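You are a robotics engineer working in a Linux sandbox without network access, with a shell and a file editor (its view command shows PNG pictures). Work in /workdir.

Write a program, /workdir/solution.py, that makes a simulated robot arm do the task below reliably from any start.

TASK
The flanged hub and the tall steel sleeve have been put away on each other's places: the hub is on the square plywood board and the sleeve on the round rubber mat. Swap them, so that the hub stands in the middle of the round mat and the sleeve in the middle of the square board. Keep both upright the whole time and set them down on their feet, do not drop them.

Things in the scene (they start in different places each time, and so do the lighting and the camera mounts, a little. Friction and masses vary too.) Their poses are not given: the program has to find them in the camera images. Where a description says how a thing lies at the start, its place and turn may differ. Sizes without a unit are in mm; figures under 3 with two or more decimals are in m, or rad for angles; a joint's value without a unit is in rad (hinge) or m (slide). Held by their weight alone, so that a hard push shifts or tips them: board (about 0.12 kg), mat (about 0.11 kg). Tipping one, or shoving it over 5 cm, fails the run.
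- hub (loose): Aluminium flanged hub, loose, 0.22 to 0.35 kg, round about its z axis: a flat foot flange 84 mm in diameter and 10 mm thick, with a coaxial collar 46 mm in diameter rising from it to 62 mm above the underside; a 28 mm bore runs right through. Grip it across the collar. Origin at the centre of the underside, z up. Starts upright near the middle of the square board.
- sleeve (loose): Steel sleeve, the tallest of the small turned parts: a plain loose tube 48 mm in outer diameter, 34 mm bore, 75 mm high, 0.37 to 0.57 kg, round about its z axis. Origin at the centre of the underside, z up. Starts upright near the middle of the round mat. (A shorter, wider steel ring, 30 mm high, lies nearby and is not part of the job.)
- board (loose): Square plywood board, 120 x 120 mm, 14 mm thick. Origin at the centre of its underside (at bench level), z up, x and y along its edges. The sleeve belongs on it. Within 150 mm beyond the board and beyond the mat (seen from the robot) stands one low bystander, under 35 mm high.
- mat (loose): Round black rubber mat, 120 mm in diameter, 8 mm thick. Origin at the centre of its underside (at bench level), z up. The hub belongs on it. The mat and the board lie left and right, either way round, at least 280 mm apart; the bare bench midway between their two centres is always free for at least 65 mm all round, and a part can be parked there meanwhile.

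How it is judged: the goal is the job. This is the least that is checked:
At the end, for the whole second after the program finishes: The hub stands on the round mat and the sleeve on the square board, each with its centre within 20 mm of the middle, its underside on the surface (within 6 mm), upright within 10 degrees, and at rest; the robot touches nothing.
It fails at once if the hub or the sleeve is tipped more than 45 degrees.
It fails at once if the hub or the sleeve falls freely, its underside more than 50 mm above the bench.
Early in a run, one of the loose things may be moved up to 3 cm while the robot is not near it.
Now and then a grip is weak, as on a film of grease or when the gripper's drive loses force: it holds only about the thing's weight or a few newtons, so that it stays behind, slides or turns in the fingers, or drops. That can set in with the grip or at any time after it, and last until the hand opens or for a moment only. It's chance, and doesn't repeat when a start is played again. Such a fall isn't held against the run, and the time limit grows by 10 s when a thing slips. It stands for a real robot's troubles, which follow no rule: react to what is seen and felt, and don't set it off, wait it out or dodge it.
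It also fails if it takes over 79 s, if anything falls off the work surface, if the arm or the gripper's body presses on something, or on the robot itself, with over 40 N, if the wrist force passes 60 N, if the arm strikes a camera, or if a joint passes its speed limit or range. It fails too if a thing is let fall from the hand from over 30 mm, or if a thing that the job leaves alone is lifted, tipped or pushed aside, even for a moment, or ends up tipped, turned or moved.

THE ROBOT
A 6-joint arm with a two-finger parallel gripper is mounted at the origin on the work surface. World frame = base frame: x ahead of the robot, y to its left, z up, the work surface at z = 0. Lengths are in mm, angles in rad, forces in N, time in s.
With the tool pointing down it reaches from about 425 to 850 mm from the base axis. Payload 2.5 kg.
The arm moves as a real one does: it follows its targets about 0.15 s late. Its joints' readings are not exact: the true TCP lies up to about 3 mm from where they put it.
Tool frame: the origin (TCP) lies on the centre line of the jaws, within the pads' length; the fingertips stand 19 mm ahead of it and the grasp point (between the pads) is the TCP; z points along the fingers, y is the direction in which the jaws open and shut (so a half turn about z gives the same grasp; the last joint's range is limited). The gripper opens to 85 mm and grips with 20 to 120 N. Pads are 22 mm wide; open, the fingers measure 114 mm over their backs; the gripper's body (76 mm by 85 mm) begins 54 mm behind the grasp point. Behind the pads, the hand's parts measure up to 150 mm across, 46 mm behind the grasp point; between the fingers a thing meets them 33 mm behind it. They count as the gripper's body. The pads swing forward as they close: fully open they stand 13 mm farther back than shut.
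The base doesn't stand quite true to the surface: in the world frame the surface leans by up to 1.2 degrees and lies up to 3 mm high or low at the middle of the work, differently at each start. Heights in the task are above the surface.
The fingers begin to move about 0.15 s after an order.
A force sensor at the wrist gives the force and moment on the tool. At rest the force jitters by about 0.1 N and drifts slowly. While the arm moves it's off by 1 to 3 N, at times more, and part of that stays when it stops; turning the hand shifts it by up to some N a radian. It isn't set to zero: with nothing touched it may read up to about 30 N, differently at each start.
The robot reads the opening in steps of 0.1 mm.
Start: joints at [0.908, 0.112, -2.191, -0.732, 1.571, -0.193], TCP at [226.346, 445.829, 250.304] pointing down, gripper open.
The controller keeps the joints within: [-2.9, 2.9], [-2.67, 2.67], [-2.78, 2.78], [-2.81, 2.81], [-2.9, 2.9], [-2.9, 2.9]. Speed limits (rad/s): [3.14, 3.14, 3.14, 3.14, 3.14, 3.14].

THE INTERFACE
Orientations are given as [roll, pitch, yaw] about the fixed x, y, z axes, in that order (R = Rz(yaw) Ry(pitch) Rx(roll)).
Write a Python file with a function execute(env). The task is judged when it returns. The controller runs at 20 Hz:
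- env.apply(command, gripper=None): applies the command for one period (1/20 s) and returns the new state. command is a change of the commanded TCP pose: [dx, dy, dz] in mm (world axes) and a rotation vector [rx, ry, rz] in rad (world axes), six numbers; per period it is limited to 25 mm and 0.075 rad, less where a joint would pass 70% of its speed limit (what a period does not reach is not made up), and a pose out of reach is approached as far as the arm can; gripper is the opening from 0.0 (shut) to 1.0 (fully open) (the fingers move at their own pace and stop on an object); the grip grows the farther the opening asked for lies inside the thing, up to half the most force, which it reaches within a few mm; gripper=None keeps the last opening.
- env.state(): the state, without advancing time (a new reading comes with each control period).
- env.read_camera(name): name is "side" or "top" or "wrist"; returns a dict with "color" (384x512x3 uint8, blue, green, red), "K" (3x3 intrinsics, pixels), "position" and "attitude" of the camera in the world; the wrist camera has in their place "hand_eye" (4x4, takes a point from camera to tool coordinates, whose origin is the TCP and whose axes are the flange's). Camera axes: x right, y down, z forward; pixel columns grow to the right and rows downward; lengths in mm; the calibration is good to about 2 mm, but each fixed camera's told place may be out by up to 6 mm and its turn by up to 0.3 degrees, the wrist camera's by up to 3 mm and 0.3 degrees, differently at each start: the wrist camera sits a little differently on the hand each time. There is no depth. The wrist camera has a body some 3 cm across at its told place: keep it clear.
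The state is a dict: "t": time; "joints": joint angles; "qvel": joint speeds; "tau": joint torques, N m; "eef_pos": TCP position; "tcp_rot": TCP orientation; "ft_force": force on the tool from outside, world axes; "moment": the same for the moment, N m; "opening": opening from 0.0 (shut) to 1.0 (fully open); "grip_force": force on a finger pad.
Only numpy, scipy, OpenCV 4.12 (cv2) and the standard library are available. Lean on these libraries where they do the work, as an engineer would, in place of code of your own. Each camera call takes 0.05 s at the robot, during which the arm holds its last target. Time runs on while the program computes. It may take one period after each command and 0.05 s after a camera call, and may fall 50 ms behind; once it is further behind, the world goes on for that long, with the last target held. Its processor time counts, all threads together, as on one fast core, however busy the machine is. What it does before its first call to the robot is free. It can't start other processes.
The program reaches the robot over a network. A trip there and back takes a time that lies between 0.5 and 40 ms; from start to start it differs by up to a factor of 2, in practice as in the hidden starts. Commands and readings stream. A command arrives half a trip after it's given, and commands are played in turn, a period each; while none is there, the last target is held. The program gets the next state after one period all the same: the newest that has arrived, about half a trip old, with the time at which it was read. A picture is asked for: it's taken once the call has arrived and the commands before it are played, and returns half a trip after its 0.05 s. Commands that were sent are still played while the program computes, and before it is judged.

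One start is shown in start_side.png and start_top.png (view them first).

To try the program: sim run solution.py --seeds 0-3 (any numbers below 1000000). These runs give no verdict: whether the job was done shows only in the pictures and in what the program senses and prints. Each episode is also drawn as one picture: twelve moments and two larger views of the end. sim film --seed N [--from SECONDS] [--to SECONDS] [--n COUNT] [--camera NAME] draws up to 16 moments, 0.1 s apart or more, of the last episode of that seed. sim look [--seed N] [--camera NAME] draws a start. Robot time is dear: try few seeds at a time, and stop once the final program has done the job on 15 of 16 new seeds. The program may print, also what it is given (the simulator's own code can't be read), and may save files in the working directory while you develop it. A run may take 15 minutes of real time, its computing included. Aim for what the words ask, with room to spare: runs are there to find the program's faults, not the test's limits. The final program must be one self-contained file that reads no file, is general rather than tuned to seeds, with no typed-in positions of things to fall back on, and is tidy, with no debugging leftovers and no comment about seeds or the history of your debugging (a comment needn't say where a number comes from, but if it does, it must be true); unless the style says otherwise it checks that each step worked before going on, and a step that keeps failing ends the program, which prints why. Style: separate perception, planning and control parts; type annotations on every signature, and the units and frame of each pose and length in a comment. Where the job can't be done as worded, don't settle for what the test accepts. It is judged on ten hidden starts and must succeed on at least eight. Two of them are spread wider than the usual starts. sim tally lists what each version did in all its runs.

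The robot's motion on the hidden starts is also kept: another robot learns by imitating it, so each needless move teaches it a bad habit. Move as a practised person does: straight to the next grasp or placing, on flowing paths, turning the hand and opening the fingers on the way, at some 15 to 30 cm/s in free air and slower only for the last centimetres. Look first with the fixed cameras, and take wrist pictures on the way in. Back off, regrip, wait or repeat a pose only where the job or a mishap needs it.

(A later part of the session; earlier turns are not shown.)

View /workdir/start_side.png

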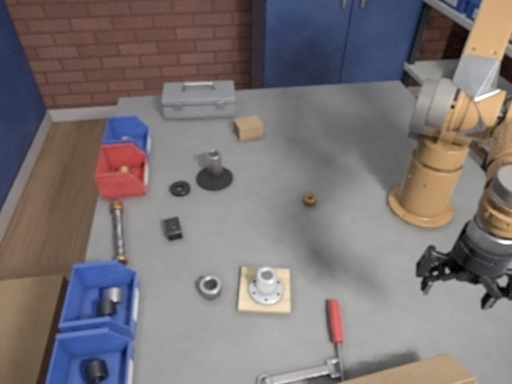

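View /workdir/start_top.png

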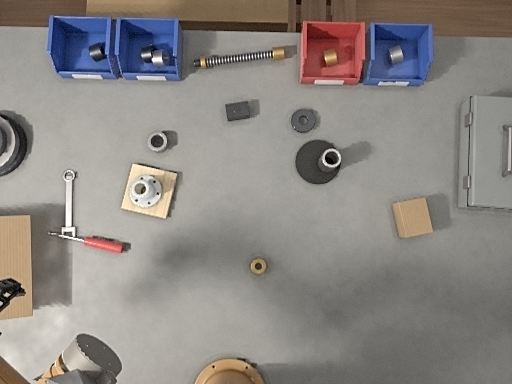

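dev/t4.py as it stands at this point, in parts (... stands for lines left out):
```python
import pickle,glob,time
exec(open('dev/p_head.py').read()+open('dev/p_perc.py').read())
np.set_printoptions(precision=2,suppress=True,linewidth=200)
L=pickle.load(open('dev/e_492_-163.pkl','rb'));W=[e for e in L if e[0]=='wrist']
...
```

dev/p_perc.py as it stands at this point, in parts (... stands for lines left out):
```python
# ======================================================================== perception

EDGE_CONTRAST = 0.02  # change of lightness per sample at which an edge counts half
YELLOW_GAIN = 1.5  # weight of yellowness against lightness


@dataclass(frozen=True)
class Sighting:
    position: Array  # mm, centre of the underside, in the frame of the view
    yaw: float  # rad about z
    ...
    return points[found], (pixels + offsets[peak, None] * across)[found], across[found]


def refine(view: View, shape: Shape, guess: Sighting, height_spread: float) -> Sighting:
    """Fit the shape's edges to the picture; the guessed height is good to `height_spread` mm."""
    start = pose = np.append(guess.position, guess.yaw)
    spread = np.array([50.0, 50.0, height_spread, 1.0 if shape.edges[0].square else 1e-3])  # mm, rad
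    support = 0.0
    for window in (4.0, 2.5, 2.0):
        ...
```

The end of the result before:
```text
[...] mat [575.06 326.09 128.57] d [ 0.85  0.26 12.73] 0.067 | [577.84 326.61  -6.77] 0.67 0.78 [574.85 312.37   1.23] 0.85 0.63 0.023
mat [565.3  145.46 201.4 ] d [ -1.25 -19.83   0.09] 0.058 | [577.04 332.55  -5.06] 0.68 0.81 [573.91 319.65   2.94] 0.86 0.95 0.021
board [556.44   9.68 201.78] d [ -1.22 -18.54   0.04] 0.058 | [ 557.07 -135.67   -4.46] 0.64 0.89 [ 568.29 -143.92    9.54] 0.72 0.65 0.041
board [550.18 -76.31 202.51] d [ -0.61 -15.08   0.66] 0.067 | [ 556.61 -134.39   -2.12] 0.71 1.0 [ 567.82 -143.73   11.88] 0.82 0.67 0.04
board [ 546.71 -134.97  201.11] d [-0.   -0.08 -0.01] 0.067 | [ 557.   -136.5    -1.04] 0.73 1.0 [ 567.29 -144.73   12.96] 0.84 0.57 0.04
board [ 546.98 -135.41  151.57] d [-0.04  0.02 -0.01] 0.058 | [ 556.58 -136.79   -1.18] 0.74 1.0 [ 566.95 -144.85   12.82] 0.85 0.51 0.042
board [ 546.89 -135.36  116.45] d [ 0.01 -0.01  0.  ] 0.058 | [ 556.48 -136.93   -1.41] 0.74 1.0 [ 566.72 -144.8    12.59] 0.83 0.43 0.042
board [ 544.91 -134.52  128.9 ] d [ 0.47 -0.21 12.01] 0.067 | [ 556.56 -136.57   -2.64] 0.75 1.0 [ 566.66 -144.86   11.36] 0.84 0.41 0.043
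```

```bash
cd /workdir; python3 - <<'E'
p=open('dev/p_perc.py').read()
p=p.replace('''def refine(view: View, shape: Shape, guess: Sighting, height_spread: float) -> Sighting:
    """Fit the shape's edges to the picture; the guessed height is good to `height_spread` mm."""''','''def refine(view: View, shape: Shape, guess: Sighting, play: tuple[float, float]) -> Sighting:
    """Fit the shape's edges to the picture; `play` is how far (mm) the guess may be out: sideways, in height."""''')
p=p.replace("np.array([50.0, 50.0, height_spread, 1.0 if shape.edges[0].square else 1e-3])","np.array([play[0], play[0], play[1], 1.0 if shape.edges[0].square else 1e-3])")
p+='''

def survey(view: View, place: Shape) -> Sighting | None:
    """Find the mat or the board anywhere within the arm's reach in a top picture."""
    yaws = np.radians(np.arange(0, 90, 7.5)) if place.edges[0].square else np.zeros(1)
    rough = search(view, place, np.array([570.0, 0.0, 0.0]), (240.0, 500.0), 3.5, yaws)
    return refine(view, place, rough, (FREE, FIXED)) if rough.support > MIN_MATCH else None


def find_place(view: View, place: Shape, last: Sighting) -> Sighting | None:
    """Find the mat or the board in a wrist picture, near where it was last seen."""
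    turns = np.radians(np.arange(-15, 16, 5)) if place.edges[0].square else np.zeros(1)
    rough = search(view, place, last.position, (45.0, 45.0), 3.0, last.yaw + turns)
    found = refine(view, place, rough, (FREE, 10.0))
    return found if rough.support > MIN_MATCH and found.support > 0.5 else None


def find_part(view: View, part: Shape, near: Array, reach: float) -> Sighting | None:
    """Find an upright part within `reach` mm of `near` (mm), standing at that height."""
    rough = search(view, part, near, (reach, reach), 1.5, np.zeros(1))
    return refine(view, part, rough, (FREE, FIXED)) if rough.support > MIN_PART_MATCH else None


def find_held(view: View, part: Shape, seat: Array) -> Sighting:
    """Find a part that was gripped at `seat` (mm, hand frame) and may have slid down since."""
    depths = np.arange(-3.0, 48.0, 1.5)  # mm below the seat
    return refine(view, part, Sighting(seat, 0.0, 0.0), (0.3, FREE))
'''
p=p.replace('''against lightness
''','''against lightness
MIN_MATCH = 0.35  # least rough match that counts as the mat or the board
MIN_PART_MATCH = 0.42  # the same for the hub or the sleeve
FREE, FIXED = 50.0, 0.01  # mm of play in a fit
''')
open('dev/p_perc.py','w').write(p)
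E
cat > dev/p_rest.py <<'E'


# ======================================================================== planning

PERIOD = 0.05  # s
REACH_MIN = 435.0  # mm from the base axis
GRIP_DEPTH = 24.0  # mm from a part's top down to the TCP
CARRY_HEIGHT = 45.0  # mm from the bench up to a carried part's underside
HOVER = 80.0  # mm from a grasp up to the empty hand's way across
PASSING_GAP = 22.0  # mm between the feet of the carried and the parked part
PARK_RADIUS = 50.0  # mm about the midpoint within which a parked foot stays
FREE_SPEED, CARRY_SPEED, TOUCH_SPEED = 290.0, 230.0, 14.0  # mm/s
ACCELERATION = 750.0  # mm/s^2


def level(vector: Array) -> Array:
    """The horizontal part of a vector."""
    return vector * np.array([1.0, 1.0, 0.0])


def at_height(point: Array, z: float) -> Array:
    """The point (mm) moved to the height z (mm)."""
    return level(point) + UP * z


def towards(start: Array, goal: Array, length: float) -> Array:
    """A level step of `length` mm from start to goal (mm), but at most 0.4 of the way."""
    way = level(goal - start)
    return way * min(0.4, length / max(float(np.linalg.norm(way)), 1e-6))


def timed(corners: list[Array], speed: float, end_speed: float = 0.0) -> Array:
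    """One TCP position (mm) per period along a smooth curve guided by `corners` (mm); speeds in mm/s."""
    knots = np.concatenate([[0, 0], np.linspace(0, 1, len(corners) - 1), [1, 1]])
    curve = BSpline(knots, np.array(corners), 2)(np.linspace(0, 1, 400))
    travelled = np.append(0, np.cumsum(np.linalg.norm(np.diff(curve, axis=0), axis=1) + 1e-6))
    arc = np.linspace(0, travelled[-1], 300)
    points = np.column_stack([np.interp(arc, travelled, axis) for axis in curve.T])
    bend = np.linalg.norm(np.gradient(np.gradient(points, arc, axis=0), arc, axis=0), axis=1)
    cap = np.minimum(speed ** 2, ACCELERATION / (bend + 1e-9))  # squared speeds
    cap[0], cap[-1] = 0.0, end_speed ** 2
    speeds = np.sqrt((cap + 2 * ACCELERATION * np.abs(arc[:, None] - arc)).min(axis=1))
    times = np.append(0, np.cumsum(2 * np.diff(arc) / (speeds[1:] + speeds[:-1])))
    ticks = np.linspace(0, times[-1], int(np.ceil(times[-1] / PERIOD)) + 1)[1:]
    return np.column_stack([np.interp(ticks, times, axis) for axis in points.T])


def reach_path(start: Array, grasp: Array) -> Array:
    """The empty hand's way from `start` up, across and down to `grasp` (TCP, mm)."""
    above = grasp + UP * HOVER
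    if start[2] > above[2] + HOVER / 2:  # from on high: keep the height while leaving the start
        corners = [start, start + 0.5 * level(grasp - start)]
    else:
        above[2] = max(above[2], min(start[2], grasp[2] + 30) + HOVER)
        lifted = at_height(start, max(above[2], start[2] + 20))
        corners = [start, start + UP * 5, lifted, lifted + towards(start, grasp, 90)]
    corners += [above + towards(grasp, start, 90), above, grasp + UP * 5, grasp]
    return timed(corners, FREE_SPEED)


def carry_path(start: Array, goal: Array, height: float, detour: list[Array]) -> Array:
    """The loaded hand's way from `start` to `goal` (TCP, mm) at `height` (mm), by way of `detour`."""
    first, last = (detour[0], detour[-1]) if detour else (goal, start)
    lifted, above = at_height(start, height), at_height(goal, height)
    corners = [start, 0.8 * start + 0.2 * lifted, lifted, lifted + towards(start, first, 50),
               *(at_height(point, height) for point in detour),
               above + towards(goal, last, 60), above, goal]
    return timed(corners, CARRY_SPEED, TOUCH_SPEED)


def parking_spot(first: Array, second: Array, part: Shape) -> tuple[Array, Array]:
    """Where to park between two places (mm), and the unit vector to the side left open for passing."""
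    middle = (first + second) / 2
    outward = np.cross(UP, level(second - first))
    outward *= np.sign(outward @ middle) / np.linalg.norm(outward)
    spare = float(np.linalg.norm(level(middle))) - REACH_MIN
    if spare > HUB.foot + SLEEVE.foot + PASSING_GAP + 20:
        return middle + outward * (PARK_RADIUS - part.foot), -outward
    return middle - outward * np.clip(spare, 0.0, PARK_RADIUS - part.foot), outward


def detour_round(start: Array, goal: Array, obstacle: Array, side: Array) -> list[Array]:
    """Guide points (mm) that take a part past the other one on its `side`; none if the way is clear."""
    way = level(goal - start)
    length = float(np.linalg.norm(way))
    clearance = HUB.foot + SLEEVE.foot + PASSING_GAP
    share = float(np.clip((obstacle - start) @ way / max(length ** 2, 1.0), 0.0, 1.0))
    if share in (0.0, 1.0) or np.linalg.norm(level(start + share * way - obstacle)) > clearance:
        return []
    abreast, along = obstacle + side * clearance, np.cross(UP, side)
    along *= np.sign(along @ way)
    ends = (-min(60.0, 0.5 * share * length), min(60.0, 0.5 * (1 - share) * length))
    return [abreast + along * end for end in ends]


# ======================================================================== control

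START_TCP = np.array([226.346, 445.829, 250.304])  # mm, the controller's first target
FULL_OPENING = 85.0  # mm
EXPOSURE_AGE = 0.047  # s from a picture's exposure to the reading that comes with it
HAND_AXES = np.diag([1.0, -1.0, -1.0])  # tool to hand frame: origin at the TCP, x outward, z up


class Arm:
    """The robot, its tool pointing down and turning with the base, so that the camera is outboard."""

    def __init__(self, env: Any) -> None:
        self.env = env
        self.state: dict[str, Any] = env.state()
        self.target = START_TCP.copy()  # mm, commanded TCP
        self.yaw = float(np.arctan2(START_TCP[1], START_TCP[0]))  # rad, commanded
        self.aim = np.zeros(3)  # mm, correction wanted for the path being followed

    @property
    def tcp(self) -> Array:
        """Measured TCP position, mm."""
        return np.asarray(self.state["eef_pos"])

    @property
    def opening(self) -> float:
        """Measured opening, mm."""
        return FULL_OPENING * float(self.state["opening"])

    @property
    def lift(self) -> float:
        """Upward force on the tool, N, with the sensor's unknown offset."""
        return float(self.state["ft_force"][2])

    def step(self, target: Array, opening: float | None = None) -> None:
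        """Command the TCP to `target` (mm) and the fingers to `opening` (mm) for one period."""
        move = target - self.target
        move *= min(1.0, 20.0 / max(float(np.linalg.norm(move)), 1e-9))
        self.target = self.target + move
        turn = float(np.arctan2(self.target[1], self.target[0])) - self.yaw
        self.yaw += turn
        self.state = self.env.apply([*move, 0.0, 0.0, turn], None if opening is None else opening / FULL_OPENING)

    def follow(self, path: Array, opening: float | None = None) -> Iterator[float]:
        """Run along `path` (mm), easing in changes of `aim`; yields the mm left after each period."""
        left = np.append(np.cumsum(np.linalg.norm(np.diff(path, axis=0), axis=1)[::-1])[::-1], 0.0)
        self.aim, eased, shift = np.zeros(3), np.zeros(3), np.zeros(3)
        for point, remaining in zip(path, left):
            while True:
                eased += 0.5 * (self.aim - eased)
                shift += 0.5 * (eased - shift)
                self.step(point + shift, opening)
                if np.linalg.norm(self.aim - shift) < 0.5 + 0.15 * remaining:
                    break
            yield float(remaining)

    def to_world(self, offset: Array, above: Array) -> Array:
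        """A hand-frame offset (mm) in world axes, for the hand standing above a point (mm)."""
        return placed(offset, np.array([0.0, 0.0, 0.0, np.arctan2(above[1], above[0])]))

    def look(self) -> tuple[View, View]:
        """One wrist picture, as seen in the world frame and in the hand frame."""
        before = self.env.state()
        shot = self.env.read_camera("wrist")
        self.state = self.env.state()
        share = float(np.clip(1 - EXPOSURE_AGE / max(self.state["t"] - before["t"], 1e-3), 0.0, 1.0))
        tcp = (1 - share) * np.asarray(before["eef_pos"]) + share * self.tcp
        attitude = Rotation.from_euler("xyz", [before["tcp_rot"], self.state["tcp_rot"]]).mean([1 - share, share])
        view = wrist_view(shot, np.zeros(3), HAND_AXES)
        to_world = attitude.as_matrix() @ HAND_AXES
        return replace(view, rotation=to_world @ view.rotation, origin=tcp + to_world @ view.origin), view


class Swap:
    def __init__(self, env: Any) -> None:
        self.arm = Arm(env)
        top = fixed_view(env.read_camera("top"))
        self.places = {p: survey(top, p) for p in (MAT, BOARD)}
        self.parts = {part: find_part(top, part, self.places[p].position + UP * p.height, 50).position
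                      for part, p in ((HUB, BOARD), (SLEEVE, MAT))}

    def pick(self, part, place):
        arm = self.arm
        planned = self.parts[part].copy()
        hang = part.height - GRIP_DEPTH
        looks = [170.0, 55.0] if place else [65.0]
        for left in arm.follow(reach_path(arm.target, planned + UP * hang), part.waist + 28):
            if looks and left < looks[0]:
                looks.pop(0)
                view, _ = arm.look()
                near = self.parts[part].copy()
                if place:
                    f = find_place(view, place, self.places[place]); print(place.name, f)
                    if f: self.places[place] = f; near[2] = f.position[2] + place.height
                f = find_part(view, part, near, 45); print(arm.state['t'], part.name, f)
                if f: self.parts[part] = f.position
                arm.aim = self.parts[part] - planned
        for i in range(40):
            arm.step(arm.target, part.waist - 10)
            if arm.state['grip_force'] > 35: break
        _, hand = arm.look()
        f = find_part(hand, part, UP * (self.parts[part][2] - arm.tcp[2]), 10)
        print('seat', f, arm.opening, arm.state['grip_force'], i)
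        return f.position if f else -UP * hang

    def carry(self, part, seat, place, spot, side):
        arm = self.arm
        other = HUB if part is SLEEVE else SLEEVE
        goal = self.places[place].position + UP * place.height if place else spot
        bench = max(p.position[2] for p in self.places.values())
        end = goal - arm.to_world(seat, goal) + UP * 6
        path = carry_path(arm.target, end, bench + CARRY_HEIGHT - seat[2], detour_round(arm.target, goal, self.parts[other], side))
        z0 = arm.tcp[2]; lifted = False; seen = False
        for left in arm.follow(path):
            if not lifted and arm.tcp[2] > z0 + 5:
                lifted = True
                view, hand = arm.look(); print('lift', arm.tcp[2] - z0, find_held(hand, part, seat))
            elif not seen and left < 100:
                seen = True
                view, hand = arm.look(); print('held', find_held(hand, part, seat))
                if place:
                    f = find_place(view, place, self.places[place]); print(place.name, f)
                    if f: arm.aim = f.position - self.places[place].position; self.places[place] = f
        F = []
        for i in range(60):
            F.append(arm.lift)
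            if arm.lift - np.median(F) > 3.5: break
            arm.step(arm.target - UP * TOUCH_SPEED * PERIOD)
        self.parts[part] = arm.tcp + arm.to_world(seat, arm.tcp)
        print('touch', i, self.parts[part] - goal - arm.aim, np.round(F, 1))
        arm.step(at_height(arm.target, arm.tcp[2]), part.waist + 28)
        for i in range(40):
            arm.step(arm.target)
            if arm.opening > part.waist + 12: break
        view, _ = arm.look(); print('left', i, find_part(view, part, self.parts[part], 15), self.parts[part])

    def run(self):
        jobs = sorted(((HUB, BOARD, MAT), (SLEEVE, MAT, BOARD)), key=lambda j: np.linalg.norm(self.parts[j[0]] - self.arm.tcp))
        (a, pa, pb), (b, _, _) = jobs
        spot, side = parking_spot(self.places[pa].position, self.places[pb].position, a)
        seat = self.pick(a, pa); spot[2] = self.places[pa].position[2] / 2
        self.carry(a, seat, None, spot, side)
        self.carry(b, self.pick(b, pb), pa, None, side)
        self.carry(a, self.pick(a, None), pb, None, side)
        for _ in self.arm.follow(timed([self.arm.target, self.arm.target + UP * 30, self.arm.target + UP * 70], FREE_SPEED)): pass


def execute(env: Any) -> None:
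    np.set_printoptions(precision=1, suppress=True, linewidth=200)
    Swap(env).run()
E
cat > dev/logged.py <<'E'
import pickle, os, sys, types, time
mod=types.ModuleType('sol'); sys.modules['sol']=mod
exec(compile(open('/workdir/solution.py').read(),'solution.py','exec'),mod.__dict__)
class Env:
    def __init__(s,env): s.e=env; s.log=[]
    def state(s): return s.e.state()
    def apply(s,c,gripper=None):
        r=s.e.apply(c,gripper); s.log.append(('s',list(c),gripper,r)); return r
    def read_camera(s,n):
        a=s.e.state(); r=s.e.read_camera(n); s.log.append((n,r,a,s.e.state())); return r
def execute(env):
    e=Env(env)
    try: mod.execute(e)
    finally:
        f='/workdir/dev/logs/%d_%d.pkl'%(time.time(),os.getpid()); pickle.dump(e.log,open(f,'wb')); print(f)
E
mkdir -p dev/logs; cat dev/p_head.py dev/p_perc.py dev/p_rest.py > solution.py; sim run dev/logged.py --seeds 0-1
```

```text
seed 0: ran (19.62 s, 0.14 s of it while the program computed)
  peaks (forces smoothed over 0.04 s; joint_speed as a share of its limit): {'wrist_N': 24.78, 'joint_speed': 0.3}
  printed:
    board Sighting(position=array([469.7, 160.2,   1.3]), yaw=1.2812611298350323, support=0.921875)
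    1.5167 hub Sighting(position=array([467.7, 166.6,  15.3]), yaw=-6.7887250993872375e-09, support=0.6041666666666666)
    board Sighting(position=array([469.2, 161.6,   4.3]), yaw=1.2896657786003387, support=1.0)
    2.1333 hub Sighting(position=array([466.1, 167.5,  18.3]), yaw=-1.1228900822608633e-09, support=0.5364583333333334)
    seat Sighting(position=array([ -2.2,  -1.5, -39.6]), yaw=1.2187808652402403e-08, support=0.5208333333333334) 43.88149882903981 63.19750550435856 7
    lift 17.590026841229225 Sighting(position=array([ -3. ,  -1.4, -40.7]), yaw=4.0928656894865005e-09, support=0.578125)
    held Sighting(position=array([ -2.8,  -1.7, -40.8]), yaw=-1.8776689575425976e-08, support=0.53125)
    touch 6 [-0.  -0.3  4.4] [-14.1 -14.5 -14.3 -14.  -13.8 -13.3  -9.4]
    left 4 Sighting(position=array([477. ,  -2.3,   6.5]), yaw=-1.0269700985522544e-08, support=0.3697916666666667) [473.8  -0.9   6.5]
    mat Sighting(position=array([ 492.2, -163.3,   -4.1]), yaw=1.6349534900289728e-08, support=0.8125)
    6.2 sleeve Sighting(position=array([ 516.1, -157.6,    3.9]), yaw=-2.929196101580288e-09, support=0.6875)
    mat Sighting(position=array([ 491.5, -161.8,   -2.5]), yaw=1.5176514925196434e-08, support=1.0)
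    6.8167 sleeve Sighting(position=array([ 515.4, -154.9,    5.5]), yaw=-2.0426997041179837e-09, support=0.796875)
    seat Sighting(position=array([ -2.7,  -1.7, -52.3]), yaw=-1.6591964713970234e-08, support=0.484375) 47.166042154566746 62.18052998185158 7
    lift 14.39739438693563 Sighting(position=array([ -0.6,  -1.9, -49.8]), yaw=-1.1163915782580942e-08, support=0.4453125)
    held Sighting(position=array([  0. ,  -1.7, -48.8]), yaw=1.6151000885516118e-09, support=0.390625)
    board Sighting(position=array([466.9, 161.3,   6.1]), yaw=1.2912545295757494, support=0.546875)
    touch 19 [ 0.2  0.1 -4.8] [-14.9 -15.  -15.  -15.  -14.3 -14.1 -13.7 -14.  -13.9 -13.9 -14.  -13.6 -13.5 -13.7 -14.  -14.  -14.1 -14.1 -13.9 -10.3]
    left 4 Sighting(position=array([467.6, 160.7,  15.3]), yaw=-4.164897986830382e-08, support=0.46875) [467.1 161.4  15.3]
    12.95 hub Sighting(position=array([477.8,  -0.9,   6.5]), yaw=-1.0213162016843314e-07, support=0.453125)
    seat Sighting(position=array([ -1.2,  -2.4, -39.5]), yaw=-1.3373619872293621e-08, support=0.40625) 43.88149882903981 63.78336163703352 7
    lift 14.707957499311583 Sighting(position=array([ -0.5,  -2.6, -40. ]), yaw=4.128737969510719e-09, support=0.3854166666666667)
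    held Sighting(position=array([ -1. ,  -3.9, -37.7]), yaw=-1.922986384314483e-08, support=0.14583333333333334)
    mat Sighting(position=array([ 491.9, -162. ,   -2.8]), yaw=6.3951687111560074e-09, support=0.984375)
    touch 36 [  0.1  -0.1 -16.7] [-10.6 -10.2 -11.  -10.5 -10.  -10.1  -9.7  -9.9  -9.9 -10.  -10.1  -9.9  -9.8 -10.  -10.1  -9.8 -10.2 -10.   -9.8  -9.8  -9.9 -10.1  -9.7 -10.  -10.   -9.9  -9.8  -9.9 -10.   -9.8 -10.   -9.8  -9.5
      -9.4  -9.4  -9.8  -1.1]
    left 5 None [ 492.1 -162.   -11.5]
    /workdir/dev/logs/1799221401_6414.pkl
seed 1: ran (19.8 s, 0.12 s of it while the program computed)
  peaks (forces smoothed over 0.04 s; joint_speed as a share of its limit): {'wrist_N': 6.96, 'joint_speed': 0.22}
  printed:
    mat Sighting(position=array([575.7, 328.5,   3.5]), yaw=-1.1143182465292333e-08, support=0.640625)
    1.4917 sleeve Sighting(position=array([574.9, 316.7,  11.5]), yaw=3.766688175037549e-08, support=0.546875)
    mat Sighting(position=array([579.1, 326.4,  -6.6]), yaw=-1.659041788820621e-08, support=0.765625)
    2.1083 sleeve Sighting(position=array([576. , 312.3,   1.4]), yaw=-3.287662948207741e-09, support=0.6796875)
    seat Sighting(position=array([ -3.7,   0.2, -52.4]), yaw=2.9640975411522007e-08, support=0.4375) 45.98360655737705 63.18427095777224 7
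    lift 22.10479764173313 Sighting(position=array([ -1.7,   0.5, -49.7]), yaw=1.5095879600671958e-08, support=0.5625)
    held Sighting(position=array([ -0.9,   0.6, -49.3]), yaw=-1.0586935704048601e-08, support=0.4453125)
    touch 17 [ 0.9  0.  -2.9] [-8.6 -8.5 -8.1 -7.7 -7.  -6.7 -6.6 -7.3 -7.2 -7.1 -7.4 -7.1 -7.1 -6.8 -7.2 -7.3 -4.1 -0.9]
    left 4 Sighting(position=array([591. ,  96.8,  -6.1]), yaw=1.8223002549389108e-08, support=0.421875) [590.5  95.4  -6.1]
    board Sighting(position=array([ 554.4, -141.7,   -3.9]), yaw=0.2783176713857224, support=0.734375)
    7.275 hub Sighting(position=array([ 565.4, -149.5,   10.1]), yaw=2.7494945121822943e-08, support=0.5208333333333334)
    board Sighting(position=array([ 556.1, -137.2,   -2.2]), yaw=0.27664977235604515, support=1.0)
    7.8333 hub Sighting(position=array([ 566.7, -145.1,   11.8]), yaw=4.308906299595913e-08, support=0.4583333333333333)
    seat Sighting(position=array([ -0.7,   2. , -39.5]), yaw=-8.40537063115673e-08, support=0.375) 44.14426229508197 62.649942710995674 7
    lift 14.611008026083233 Sighting(position=array([ -2.4,   1.9, -41.4]), yaw=-7.35396082972525e-09, support=0.5104166666666666)
    held Sighting(position=array([ -2.4,   0.7, -42.2]), yaw=-9.42763620107885e-08, support=0.484375)
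    mat None
    touch 7 [-0.1  0.6  4.3] [-6.6 -6.3 -6.5 -5.9 -5.  -4.8 -5.  -1.5]
    left 4 Sighting(position=array([580.4, 325.1,   5.7]), yaw=-5.976422820021308e-08, support=0.375) [579.  327.    5.7]
    13.9417 sleeve Sighting(position=array([593.2,  95.9,  -6.1]), yaw=-2.648209055721976e-08, support=0.59375)
    seat Sighting(position=array([ -2.3,   2.3, -52.2]), yaw=-4.4248131910166e-08, support=0.3671875) 45.85222482435598 64.90452138707042 7
    lift 15.580762714987486 Sighting(position=array([ -0.3,   2.2, -49.6]), yaw=1.0791498382648837e-08, support=0.46875)
    held Sighting(position=array([ -0.8,   2.2, -50.2]), yaw=1.713265844517556e-08, support=0.4921875)
    board Sighting(position=array([ 555.1, -138.5,   -3.7]), yaw=0.2800986485550209, support=0.921875)
    touch 15 [ 0.8 -0.2 -1.5] [-7.3 -8.4 -9.2 -7.9 -7.1 -6.6 -6.9 -7.2 -7.1 -7.2 -7.3 -7.2 -7.6 -7.7 -3.9  0.1]
    left 4 Sighting(position=array([ 556. , -138.9,    8.8]), yaw=1.805023700901399e-08, support=0.453125) [ 555.9 -138.7    8.8]
    /workdir/dev/logs/1799221393_6416.pkl
seed 0 drawn, picture: /workdir/pics/film_17_0.png
seed 1 drawn, picture: /workdir/pics/film_17_1.png
2 run
```

View /workdir/pics/film_17_0.png

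```bash
cd /workdir; cat > dev/show.py <<'E'
import pickle,sys,cv2,numpy as np
np.set_printoptions(precision=1,suppress=True,linewidth=200)
L=pickle.load(open(sys.argv[1],'rb'))
t0,t1=(float(sys.argv[2]),float(sys.argv[3])) if len(sys.argv)>2 else (0,0)
ims=[]
for e in L:
    if e[0]=='s':
        s=e[3]
        if t0<=s['t']<=t1: print('%.2f'%s['t'],np.array(e[1][:3]),s['eef_pos'],'F',s['ft_force'],'M',s['moment']*10,'g %.1f o %.1f'%(s['grip_force'],s['opening']*85))
    else:
        im=e[1]['color'].copy();cv2.putText(im,'%.2f'%e[2]['t'],(5,25),0,.8,(0,255,255),2)
        if len(sys.argv)<5 or t0<=e[2]['t']<=t1: ims.append(im)
        if t0<=e[2]['t']<=t1: print('pic',e[0])
while len(ims)%4: ims.append(ims[0]*0)
cv2.imwrite('dev/w.png',np.vstack([np.hstack(ims[i:i+4]) for i in range(0,len(ims),4)]))
E
python3 dev/show.py dev/logs/1799221401_6414.pkl 13.3 19; sim tally
```

View /workdir/dev/w.png

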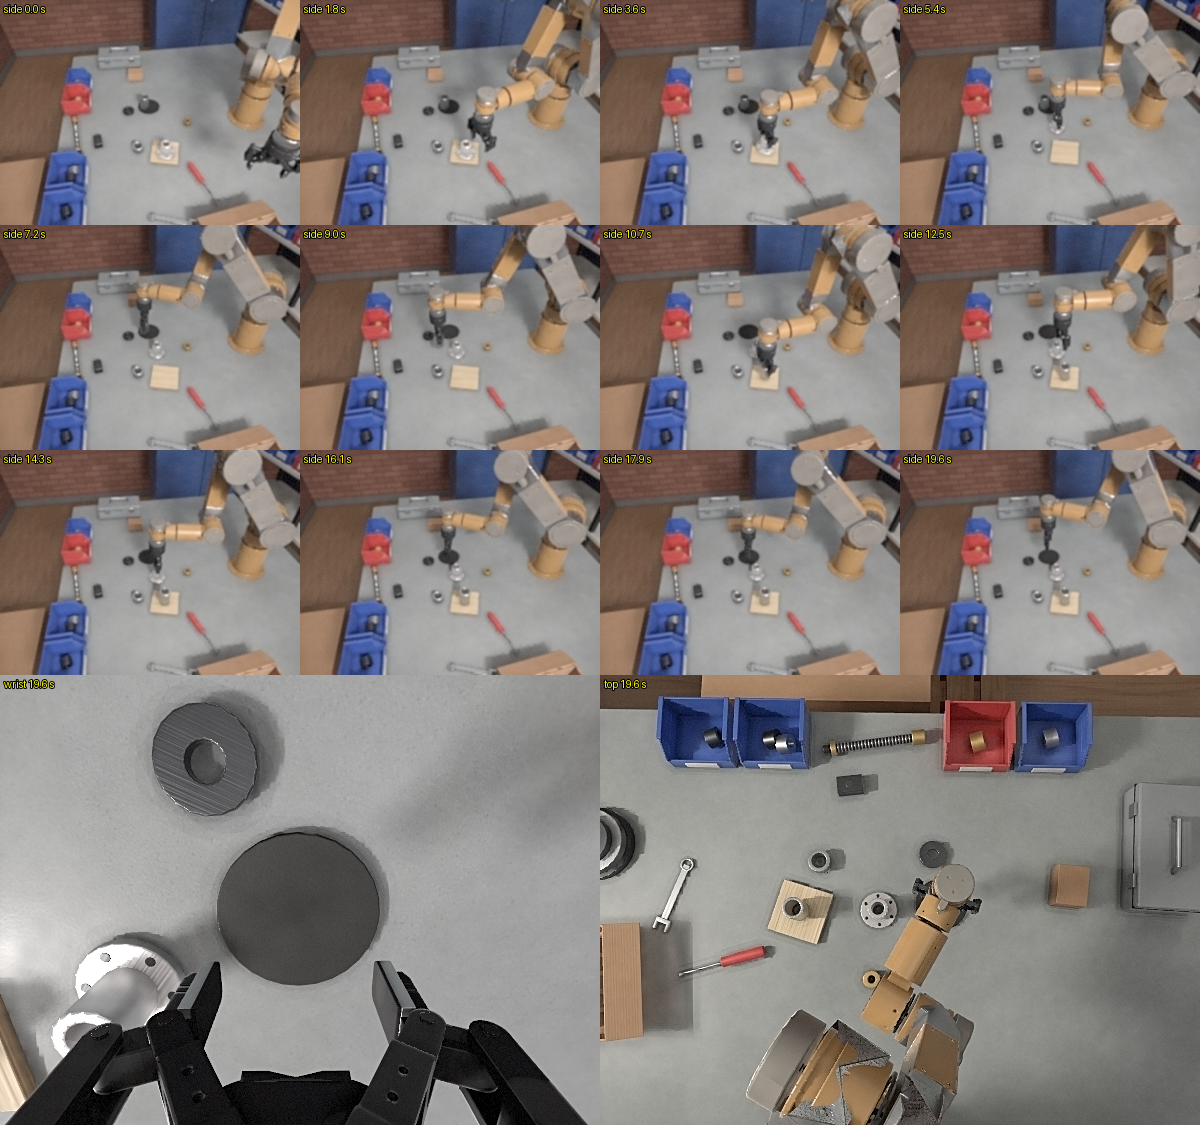

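```text
13.30 [ 0.1 -0.  -2.7] [476.2  -0.4  61.2] F [  7.    3.5 -11.4] M [ 0.2 -1.8 -0.4] g 0.0 o 74.0
13.35 [ 0.1 -0.  -1. ] [476.3  -0.5  54.5] F [  6.8   3.4 -10.6] M [ 0.2 -1.9 -0.5] g 0.0 o 74.0
13.40 [0. 0. 0.] [476.4  -0.5  49.7] F [  6.4   3.4 -10.9] M [ 0.1 -1.8 -0.5] g 0.0 o 74.0
13.45 [0. 0. 0.] [476.5  -0.5  46.7] F [  5.8   4.2 -10.1] M [ 0.3 -1.8 -0.4] g 0.0 o 74.0
13.50 [0. 0. 0.] [476.9  -0.6  45.5] F [  5.7   3.6 -10.6] M [ 0.2 -1.7 -0.5] g 0.0 o 74.0
13.55 [0. 0. 0.] [477.5  -0.6  45.4] F [  6.    3.8 -10.1] M [ 0.2 -1.9 -0.5] g 0.0 o 70.6
13.60 [0. 0. 0.] [477.9  -0.7  45.5] F [  5.9   3.6 -10.2] M [ 0.3 -1.8 -0.5] g 0.0 o 63.6
13.65 [0. 0. 0.] [478.1  -0.8  45.6] F [  5.9   3.5 -10. ] M [ 0.2 -1.8 -0.5] g 0.0 o 56.4
13.70 [0. 0. 0.] [478.1  -0.8  45.5] F [  6.1   3.5 -10. ] M [ 0.2 -1.8 -0.5] g 0.0 o 48.9
13.75 [0. 0. 0.] [478.8  -0.6  46.2] F [ 7.   4.8 -8.8] M [ 1.8 -2.9 -0.5] g 62.9 o 43.9
pic wrist
13.86 [ 0.  -0.   0.9] [478.9  -0.9  46. ] F [ 4.9  2.8 -3.5] M [1.6 1.2 0. ] g 63.7 o 43.9
13.91 [0.  0.  2.7] [478.9  -0.9  46. ] F [ 4.6  3.4 -2.2] M [4.5 1.8 0.2] g 64.0 o 43.9
13.96 [ 0.  -0.   4.5] [478.9  -0.7  46. ] F [ 6.4  3.9 -6.3] M [ 3.2 -3.1 -0.6] g 63.8 o 43.9
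14.01 [0.  0.  6.3] [478.2  -0.9  46.2] F [  6.4   3.4 -12.3] M [ 0.6 -2.8 -0.5] g 36.9 o 44.1
14.06 [0.  0.  8.1] [477.   -0.7  47.7] F [  5.9   4.5 -13.6] M [ 1.  -1.8 -0.5] g 25.0 o 44.3
14.11 [ 0.  -0.1  7.3] [476.7  -0.6  52. ] F [  6.    3.7 -12.4] M [ 0.8 -1.7 -0.4] g 21.5 o 44.3
pic wrist
14.22 [ 0.1 -1.3  5.6] [478.3  -0.9  68.1] F [  6.1   3.6 -10.3] M [ 0.3 -1.3 -0.4] g 12.5 o 44.3
14.28 [ 0.3 -2.8  4.3] [479.1  -1.1  72.8] F [  6.8   3.4 -10.4] M [ 1.  -2.4 -0.4] g 15.6 o 44.1
14.32 [ 0.4 -4.4  3.2] [478.1  -1.4  75.6] F [  5.8   4.6 -12.6] M [ 1.5 -1.8 -0.5] g 21.7 o 43.8
14.38 [ 0.6 -6.3  2.2] [477.9  -2.7  79.3] F [  6.    3.9 -11.7] M [ 1.8 -1.6 -0.5] g 22.8 o 43.4
14.43 [ 0.8 -8.4  0.9] [478.5  -5.1  83.4] F [ 6.   7.1 -9.3] M [ 5.7 -2.1 -0.5] g 1.1 o 40.1
14.47 [  1.  -10.3   0. ] [478.9 -10.   86.9] F [ 5.9  4.1 -9. ] M [ 0.5 -1.7 -0.5] g 0.0 o 36.1
14.53 [  1.1 -11.3   0. ] [479.2 -16.3  88.7] F [ 6.2  4.8 -9.3] M [ 0.8 -1.6 -0.4] g 0.0 o 36.0
14.57 [  1.1 -11.3   0. ] [480.  -24.6  89.8] F [ 6.   3.7 -9.4] M [ 0.7 -1.8 -0.4] g 0.0 o 36.0
14.62 [  1.1 -11.3   0. ] [480.9 -34.5  90.2] F [  5.8   3.1 -10. ] M [ 0.3 -1.7 -0.4] g 0.0 o 36.0
14.68 [  1.1 -11.3  -0. ] [481.8 -45.   90.2] F [  6.    3.5 -10.4] M [ 0.4 -1.7 -0.5] g 0.0 o 36.0
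14.72 [  1.1 -11.3   0. ] [483.  -56.1  90.7] F [ 5.9  2.1 -9.8] M [ 0.1 -1.6 -0.4] g 0.0 o 36.0
pic wrist
14.83 [  1.2 -11.3  -0.1] [485.6 -80.   91.4] F [  5.3   1.4 -11. ] M [-1.3 -1.8 -0.4] g 0.0 o 36.0
14.88 [  1.2 -11.3  -0.1] [486.2 -87.   91.5] F [  5.7   1.7 -10.5] M [-0.2 -1.7 -0.3] g 0.0 o 36.0
14.93 [  1.1 -10.9  -0.1] [486.7 -93.2  91.1] F [  5.9   4.3 -10.4] M [ 1.4 -1.6 -0.4] g 0.0 o 36.0
14.98 [ 1.  -9.2 -0.2] [ 487.4 -102.5   90.7] F [  5.1   3.2 -10.9] M [ 0.2 -1.4 -0.4] g 0.0 o 36.0
15.03 [ 0.8 -7.4 -1.5] [ 488.7 -112.5   90.7] F [  5.9   2.5 -10.2] M [ 0.1 -1.7 -0.4] g 0.0 o 36.0
15.08 [ 0.6 -6.  -2.9] [ 489.8 -122.5   90.7] F [ 5.5  3.2 -9.7] M [-0.3 -1.6 -0.3] g 0.0 o 36.0
15.13 [ 0.5 -4.8 -4.3] [ 491.  -131.6   90.3] F [ 4.5  2.6 -9.8] M [-0.4 -1.6 -0.3] g 0.0 o 36.0
15.18 [ 0.4 -3.8 -6. ] [ 492.  -139.3   88.9] F [ 6.4  2.8 -9. ] M [-0.4 -1.7 -0.4] g 0.0 o 36.0
15.23 [ 0.3 -2.7 -7.7] [ 492.4 -145.4   85.5] F [ 6.7  2.4 -9.9] M [-0.5 -1.7 -0.4] g 0.0 o 36.0
15.28 [ 0.1 -1.2 -6.9] [ 492.6 -150.3   80.7] F [ 6.1  2.5 -9.7] M [-0.3 -1.5 -0.4] g 0.0 o 36.0
15.33 [ 0.  -0.4 -5.2] [ 493.1 -154.3   75. ] F [  5.6   2.2 -10.4] M [-0.4 -1.8 -0.4] g 0.0 o 36.0
15.38 [ 0.  -0.1 -3.4] [ 493.1 -157.    68. ] F [ 6.6  1.  -9.7] M [-0.5 -1.6 -0.4] g 0.0 o 36.0
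15.43 [ 0.  -0.  -1.6] [ 492.7 -158.3   61.2] F [  6.6   1.9 -10.6] M [-0.4 -1.6 -0.4] g 0.0 o 36.0
15.48 [ 0.   0.  -0.7] [ 492.3 -158.9   55.7] F [  5.9   2.1 -10.2] M [-0.2 -1.6 -0.4] g 0.0 o 36.0
15.53 [ 0.   0.  -0.7] [ 492.1 -159.2   51.9] F [  5.8   2.  -11. ] M [-0.1 -1.5 -0.4] g 0.0 o 36.0
15.58 [ 0.   0.  -0.7] [ 492.4 -159.4   50.1] F [  6.1   1.8 -10.5] M [-0.1 -1.6 -0.4] g 0.0 o 36.0
15.63 [ 0.   0.  -0.7] [ 493.  -159.7   49.5] F [  6.5   2.2 -10. ] M [-0.1 -1.7 -0.4] g 0.0 o 36.0
15.68 [ 0.   0.  -0.7] [ 493.5 -160.    49.2] F [  6.6   2.3 -10.1] M [-0.1 -1.6 -0.4] g 0.0 o 36.0
15.73 [ 0.   0.  -0.7] [ 493.8 -160.1   48.8] F [ 6.7  2.5 -9.7] M [-0.  -1.7 -0.3] g 0.0 o 36.0
15.78 [ 0.   0.  -0.7] [ 493.9 -160.1   48.3] F [ 6.6  2.6 -9.9] M [-0.  -1.6 -0.4] g 0.0 o 36.0
15.83 [ 0.   0.  -0.7] [ 493.9 -160.2   47.6] F [ 6.4  2.6 -9.9] M [-0.  -1.5 -0.4] g 0.0 o 36.0
15.88 [ 0.   0.  -0.7] [ 493.9 -160.1   46.9] F [  6.5   2.5 -10. ] M [-0.1 -1.6 -0.3] g 0.0 o 36.0
15.93 [ 0.   0.  -0.7] [ 493.9 -160.1   46.1] F [  6.3   2.5 -10.1] M [ 0.1 -1.6 -0.3] g 0.0 o 36.0
15.98 [ 0.   0.  -0.7] [ 493.9 -160.1   45.3] F [ 6.3  2.5 -9.9] M [-0.  -1.6 -0.3] g 0.0 o 36.0
16.03 [ 0.   0.  -0.7] [ 493.9 -160.1   44.6] F [ 6.4  2.3 -9.8] M [-0.  -1.5 -0.3] g 0.0 o 36.0
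16.08 [ 0.   0.  -0.7] [ 493.9 -160.1   43.8] F [  6.5   2.2 -10. ] M [-0.  -1.6 -0.4] g 0.0 o 36.0
16.13 [ 0.   0.  -0.7] [ 493.9 -160.1   43.1] F [  6.3   2.4 -10.1] M [-0.  -1.5 -0.4] g 0.0 o 36.0
16.18 [ 0.   0.  -0.7] [ 493.9 -160.1   42.4] F [ 6.1  2.2 -9.8] M [-0.  -1.5 -0.4] g 0.0 o 36.0
16.23 [ 0.   0.  -0.7] [ 493.9 -160.    41.6] F [  6.2   2.3 -10.2] M [ 0.  -1.6 -0.4] g 0.0 o 36.0
16.28 [ 0.   0.  -0.7] [ 493.9 -160.    40.9] F [  6.2   2.2 -10. ] M [-0.  -1.6 -0.4] g 0.0 o 36.0
16.33 [ 0.   0.  -0.7] [ 493.9 -160.    40.2] F [ 6.2  2.3 -9.8] M [-0.1 -1.5 -0.4] g 0.0 o 36.0
16.38 [ 0.   0.  -0.7] [ 493.9 -160.    39.5] F [ 5.8  2.1 -9.8] M [-0.1 -1.6 -0.3] g 0.0 o 36.0
16.43 [ 0.   0.  -0.7] [ 493.9 -160.    38.8] F [ 5.8  1.8 -9.9] M [-0.1 -1.6 -0.4] g 0.0 o 36.0
16.48 [ 0.   0.  -0.7] [ 493.9 -160.    38.1] F [  6.4   2.3 -10.1] M [-0.1 -1.6 -0.4] g 0.0 o 36.0
16.53 [ 0.   0.  -0.7] [ 493.9 -160.    37.4] F [ 6.1  2.5 -9.7] M [-0.  -1.6 -0.4] g 0.0 o 36.0
16.58 [ 0.   0.  -0.7] [ 493.9 -160.    36.7] F [  6.1   2.4 -10. ] M [-0.1 -1.6 -0.4] g 0.0 o 36.0
16.63 [ 0.   0.  -0.7] [ 493.9 -160.    36. ] F [  6.3   2.5 -10. ] M [-0.  -1.6 -0.3] g 0.0 o 36.0
16.68 [ 0.   0.  -0.7] [ 493.9 -160.1   35.3] F [ 5.8  2.5 -9.9] M [-0.1 -1.5 -0.3] g 0.0 o 36.0
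16.73 [ 0.   0.  -0.7] [ 493.8 -160.1   34.6] F [ 6.2  2.7 -9.8] M [-0.1 -1.6 -0.4] g 0.0 o 36.0
16.78 [ 0.   0.  -0.7] [ 493.9 -160.1   33.9] F [ 6.1  2.4 -9.9] M [-0.  -1.6 -0.4] g 0.0 o 36.0
16.83 [ 0.   0.  -0.7] [ 493.8 -160.1   33.2] F [  6.3   2.5 -10. ] M [-0.1 -1.5 -0.4] g 0.0 o 36.0
16.88 [ 0.   0.  -0.7] [ 493.8 -160.1   32.5] F [ 6.6  2.2 -9.8] M [-0.1 -1.6 -0.4] g 0.0 o 36.0
16.93 [ 0.   0.  -0.7] [ 493.8 -160.1   31.8] F [  6.6   2.  -10. ] M [-0.1 -1.6 -0.4] g 0.0 o 36.0
16.98 [ 0.   0.  -0.7] [ 493.9 -160.2   31.1] F [ 6.4  2.3 -9.8] M [-0.1 -1.6 -0.4] g 0.0 o 36.0
17.03 [ 0.   0.  -0.7] [ 493.8 -160.1   30.4] F [ 6.1  2.1 -9.5] M [-0.1 -1.6 -0.3] g 0.0 o 36.0
17.08 [ 0.   0.  -0.7] [ 493.8 -160.1   29.7] F [ 6.3  2.1 -9.4] M [-0.  -1.6 -0.4] g 0.0 o 36.0
17.13 [ 0.   0.  -0.7] [ 493.9 -160.1   29. ] F [ 6.2  2.4 -9.4] M [-0.  -1.5 -0.3] g 0.0 o 36.0
17.18 [ 0.   0.  -0.7] [ 493.8 -160.1   28.3] F [ 6.   2.4 -9.8] M [-0.  -1.5 -0.4] g 0.0 o 36.0
17.23 [ 0.   0.  -0.7] [ 494.  -160.2   27.9] F [ 1.1  4.2 -1.1] M [6.  8.1 0.8] g 4.4 o 36.0
17.28 [0.  0.  2.5] [ 494.1 -160.2   27.8] F [-4.8  6.5  8.4] M [11.7 19.8  2.1] g 9.1 o 36.0
17.33 [0. 0. 0.] [ 494.1 -160.2   27.7] F [-7.7  7.7 13.3] M [15.6 25.3  2.7] g 11.7 o 36.0
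17.38 [0. 0. 0.] [ 494.1 -160.2   27.7] F [-6.6  7.1 10. ] M [13.8 23.6  2.4] g 9.9 o 36.0
17.43 [0. 0. 0.] [ 494.6 -160.5   27.8] F [  7.5   3.2 -10.4] M [ 1.1 -2.9 -0.4] g 0.0 o 39.5
17.48 [0. 0. 0.] [ 494.  -160.4   27.4] F [  5.8   2.6 -10.6] M [ 0.1 -0.9 -0.4] g 0.0 o 46.8
17.53 [0. 0. 0.] [ 494.  -160.    27.1] F [  6.6   2.6 -10.8] M [ 0.1 -1.8 -0.4] g 0.0 o 54.1
17.58 [0. 0. 0.] [ 493.9 -160.4   27.3] F [  5.9   2.  -10.1] M [-0.4 -1.4 -0.4] g 0.0 o 61.4
pic wrist
17.70 [0.  0.  0.8] [ 494.1 -160.3   27.6] F [  5.9   2.1 -10.2] M [-0.2 -1.5 -0.4] g 0.0 o 73.8
17.75 [0.  0.  2.5] [ 494.1 -160.3   27.8] F [  6.    2.2 -10.3] M [-0.2 -1.5 -0.4] g 0.0 o 74.0
17.80 [0.  0.  4.1] [ 494.  -160.2   28.1] F [  6.4   2.5 -10.3] M [ 0.  -1.7 -0.4] g 0.0 o 74.0
17.85 [0.  0.  5.8] [ 493.7 -160.2   29.1] F [  6.3   2.5 -11. ] M [-0.2 -1.5 -0.4] g 0.0 o 74.0
17.90 [-0.   0.   7.5] [ 493.5 -159.9   31.5] F [  6.3   3.  -11.2] M [-0.  -1.5 -0.4] g 0.0 o 74.0
17.95 [0.  0.  9.1] [ 493.3 -159.9   35.6] F [  5.9   3.7 -10.3] M [-0.  -1.6 -0.4] g 0.0 o 74.0
18.00 [ 0.   0.  10.4] [ 493.3 -160.    41.3] F [  5.4   2.9 -11.4] M [-0.2 -1.6 -0.4] g 0.0 o 74.0
18.05 [0.  0.  9.1] [ 493.4 -159.9   48.6] F [  5.7   2.3 -10.6] M [-0.  -1.6 -0.4] g 0.0 o 74.0
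18.10 [0.  0.  7.5] [ 493.5 -160.    57.4] F [  5.1   2.  -10.7] M [-0.1 -1.4 -0.3] g 0.0 o 74.0
18.15 [0.  0.  5.8] [ 494.  -160.2   67.1] F [  5.    2.2 -10.5] M [-0.1 -1.6 -0.4] g 0.0 o 74.0
18.20 [0.  0.  4.1] [ 494.5 -160.4   76.3] F [  5.7   1.  -10.5] M [-0.1 -1.6 -0.4] g 0.0 o 74.0
18.25 [ 0.  -0.   2.5] [ 494.7 -160.6   84.1] F [  5.1   1.4 -10. ] M [-0.1 -1.6 -0.3] g 0.0 o 74.0
18.30 [-0.   0.   0.8] [ 494.8 -160.6   90.2] F [ 6.9  2.2 -9.1] M [-0.  -1.6 -0.4] g 0.0 o 74.0
version 1, dev/grab.py: 12 runs, on seeds 0-11; peak wrist force 0 N, highest fall 0 mm, largest shift of a thing to be left alone 0 mm
version 2, dev/explore.py: 3 runs, on seeds 0-2; peak wrist force 3 N, highest fall 0 mm, largest shift of a thing to be left alone 0 mm
version 3, dev/logged.py: 2 runs, on seeds 0-1; peak wrist force 25 N, highest fall 0 mm, largest shift of a thing to be left alone 0 mm
The program as it stands hasn't run.
```

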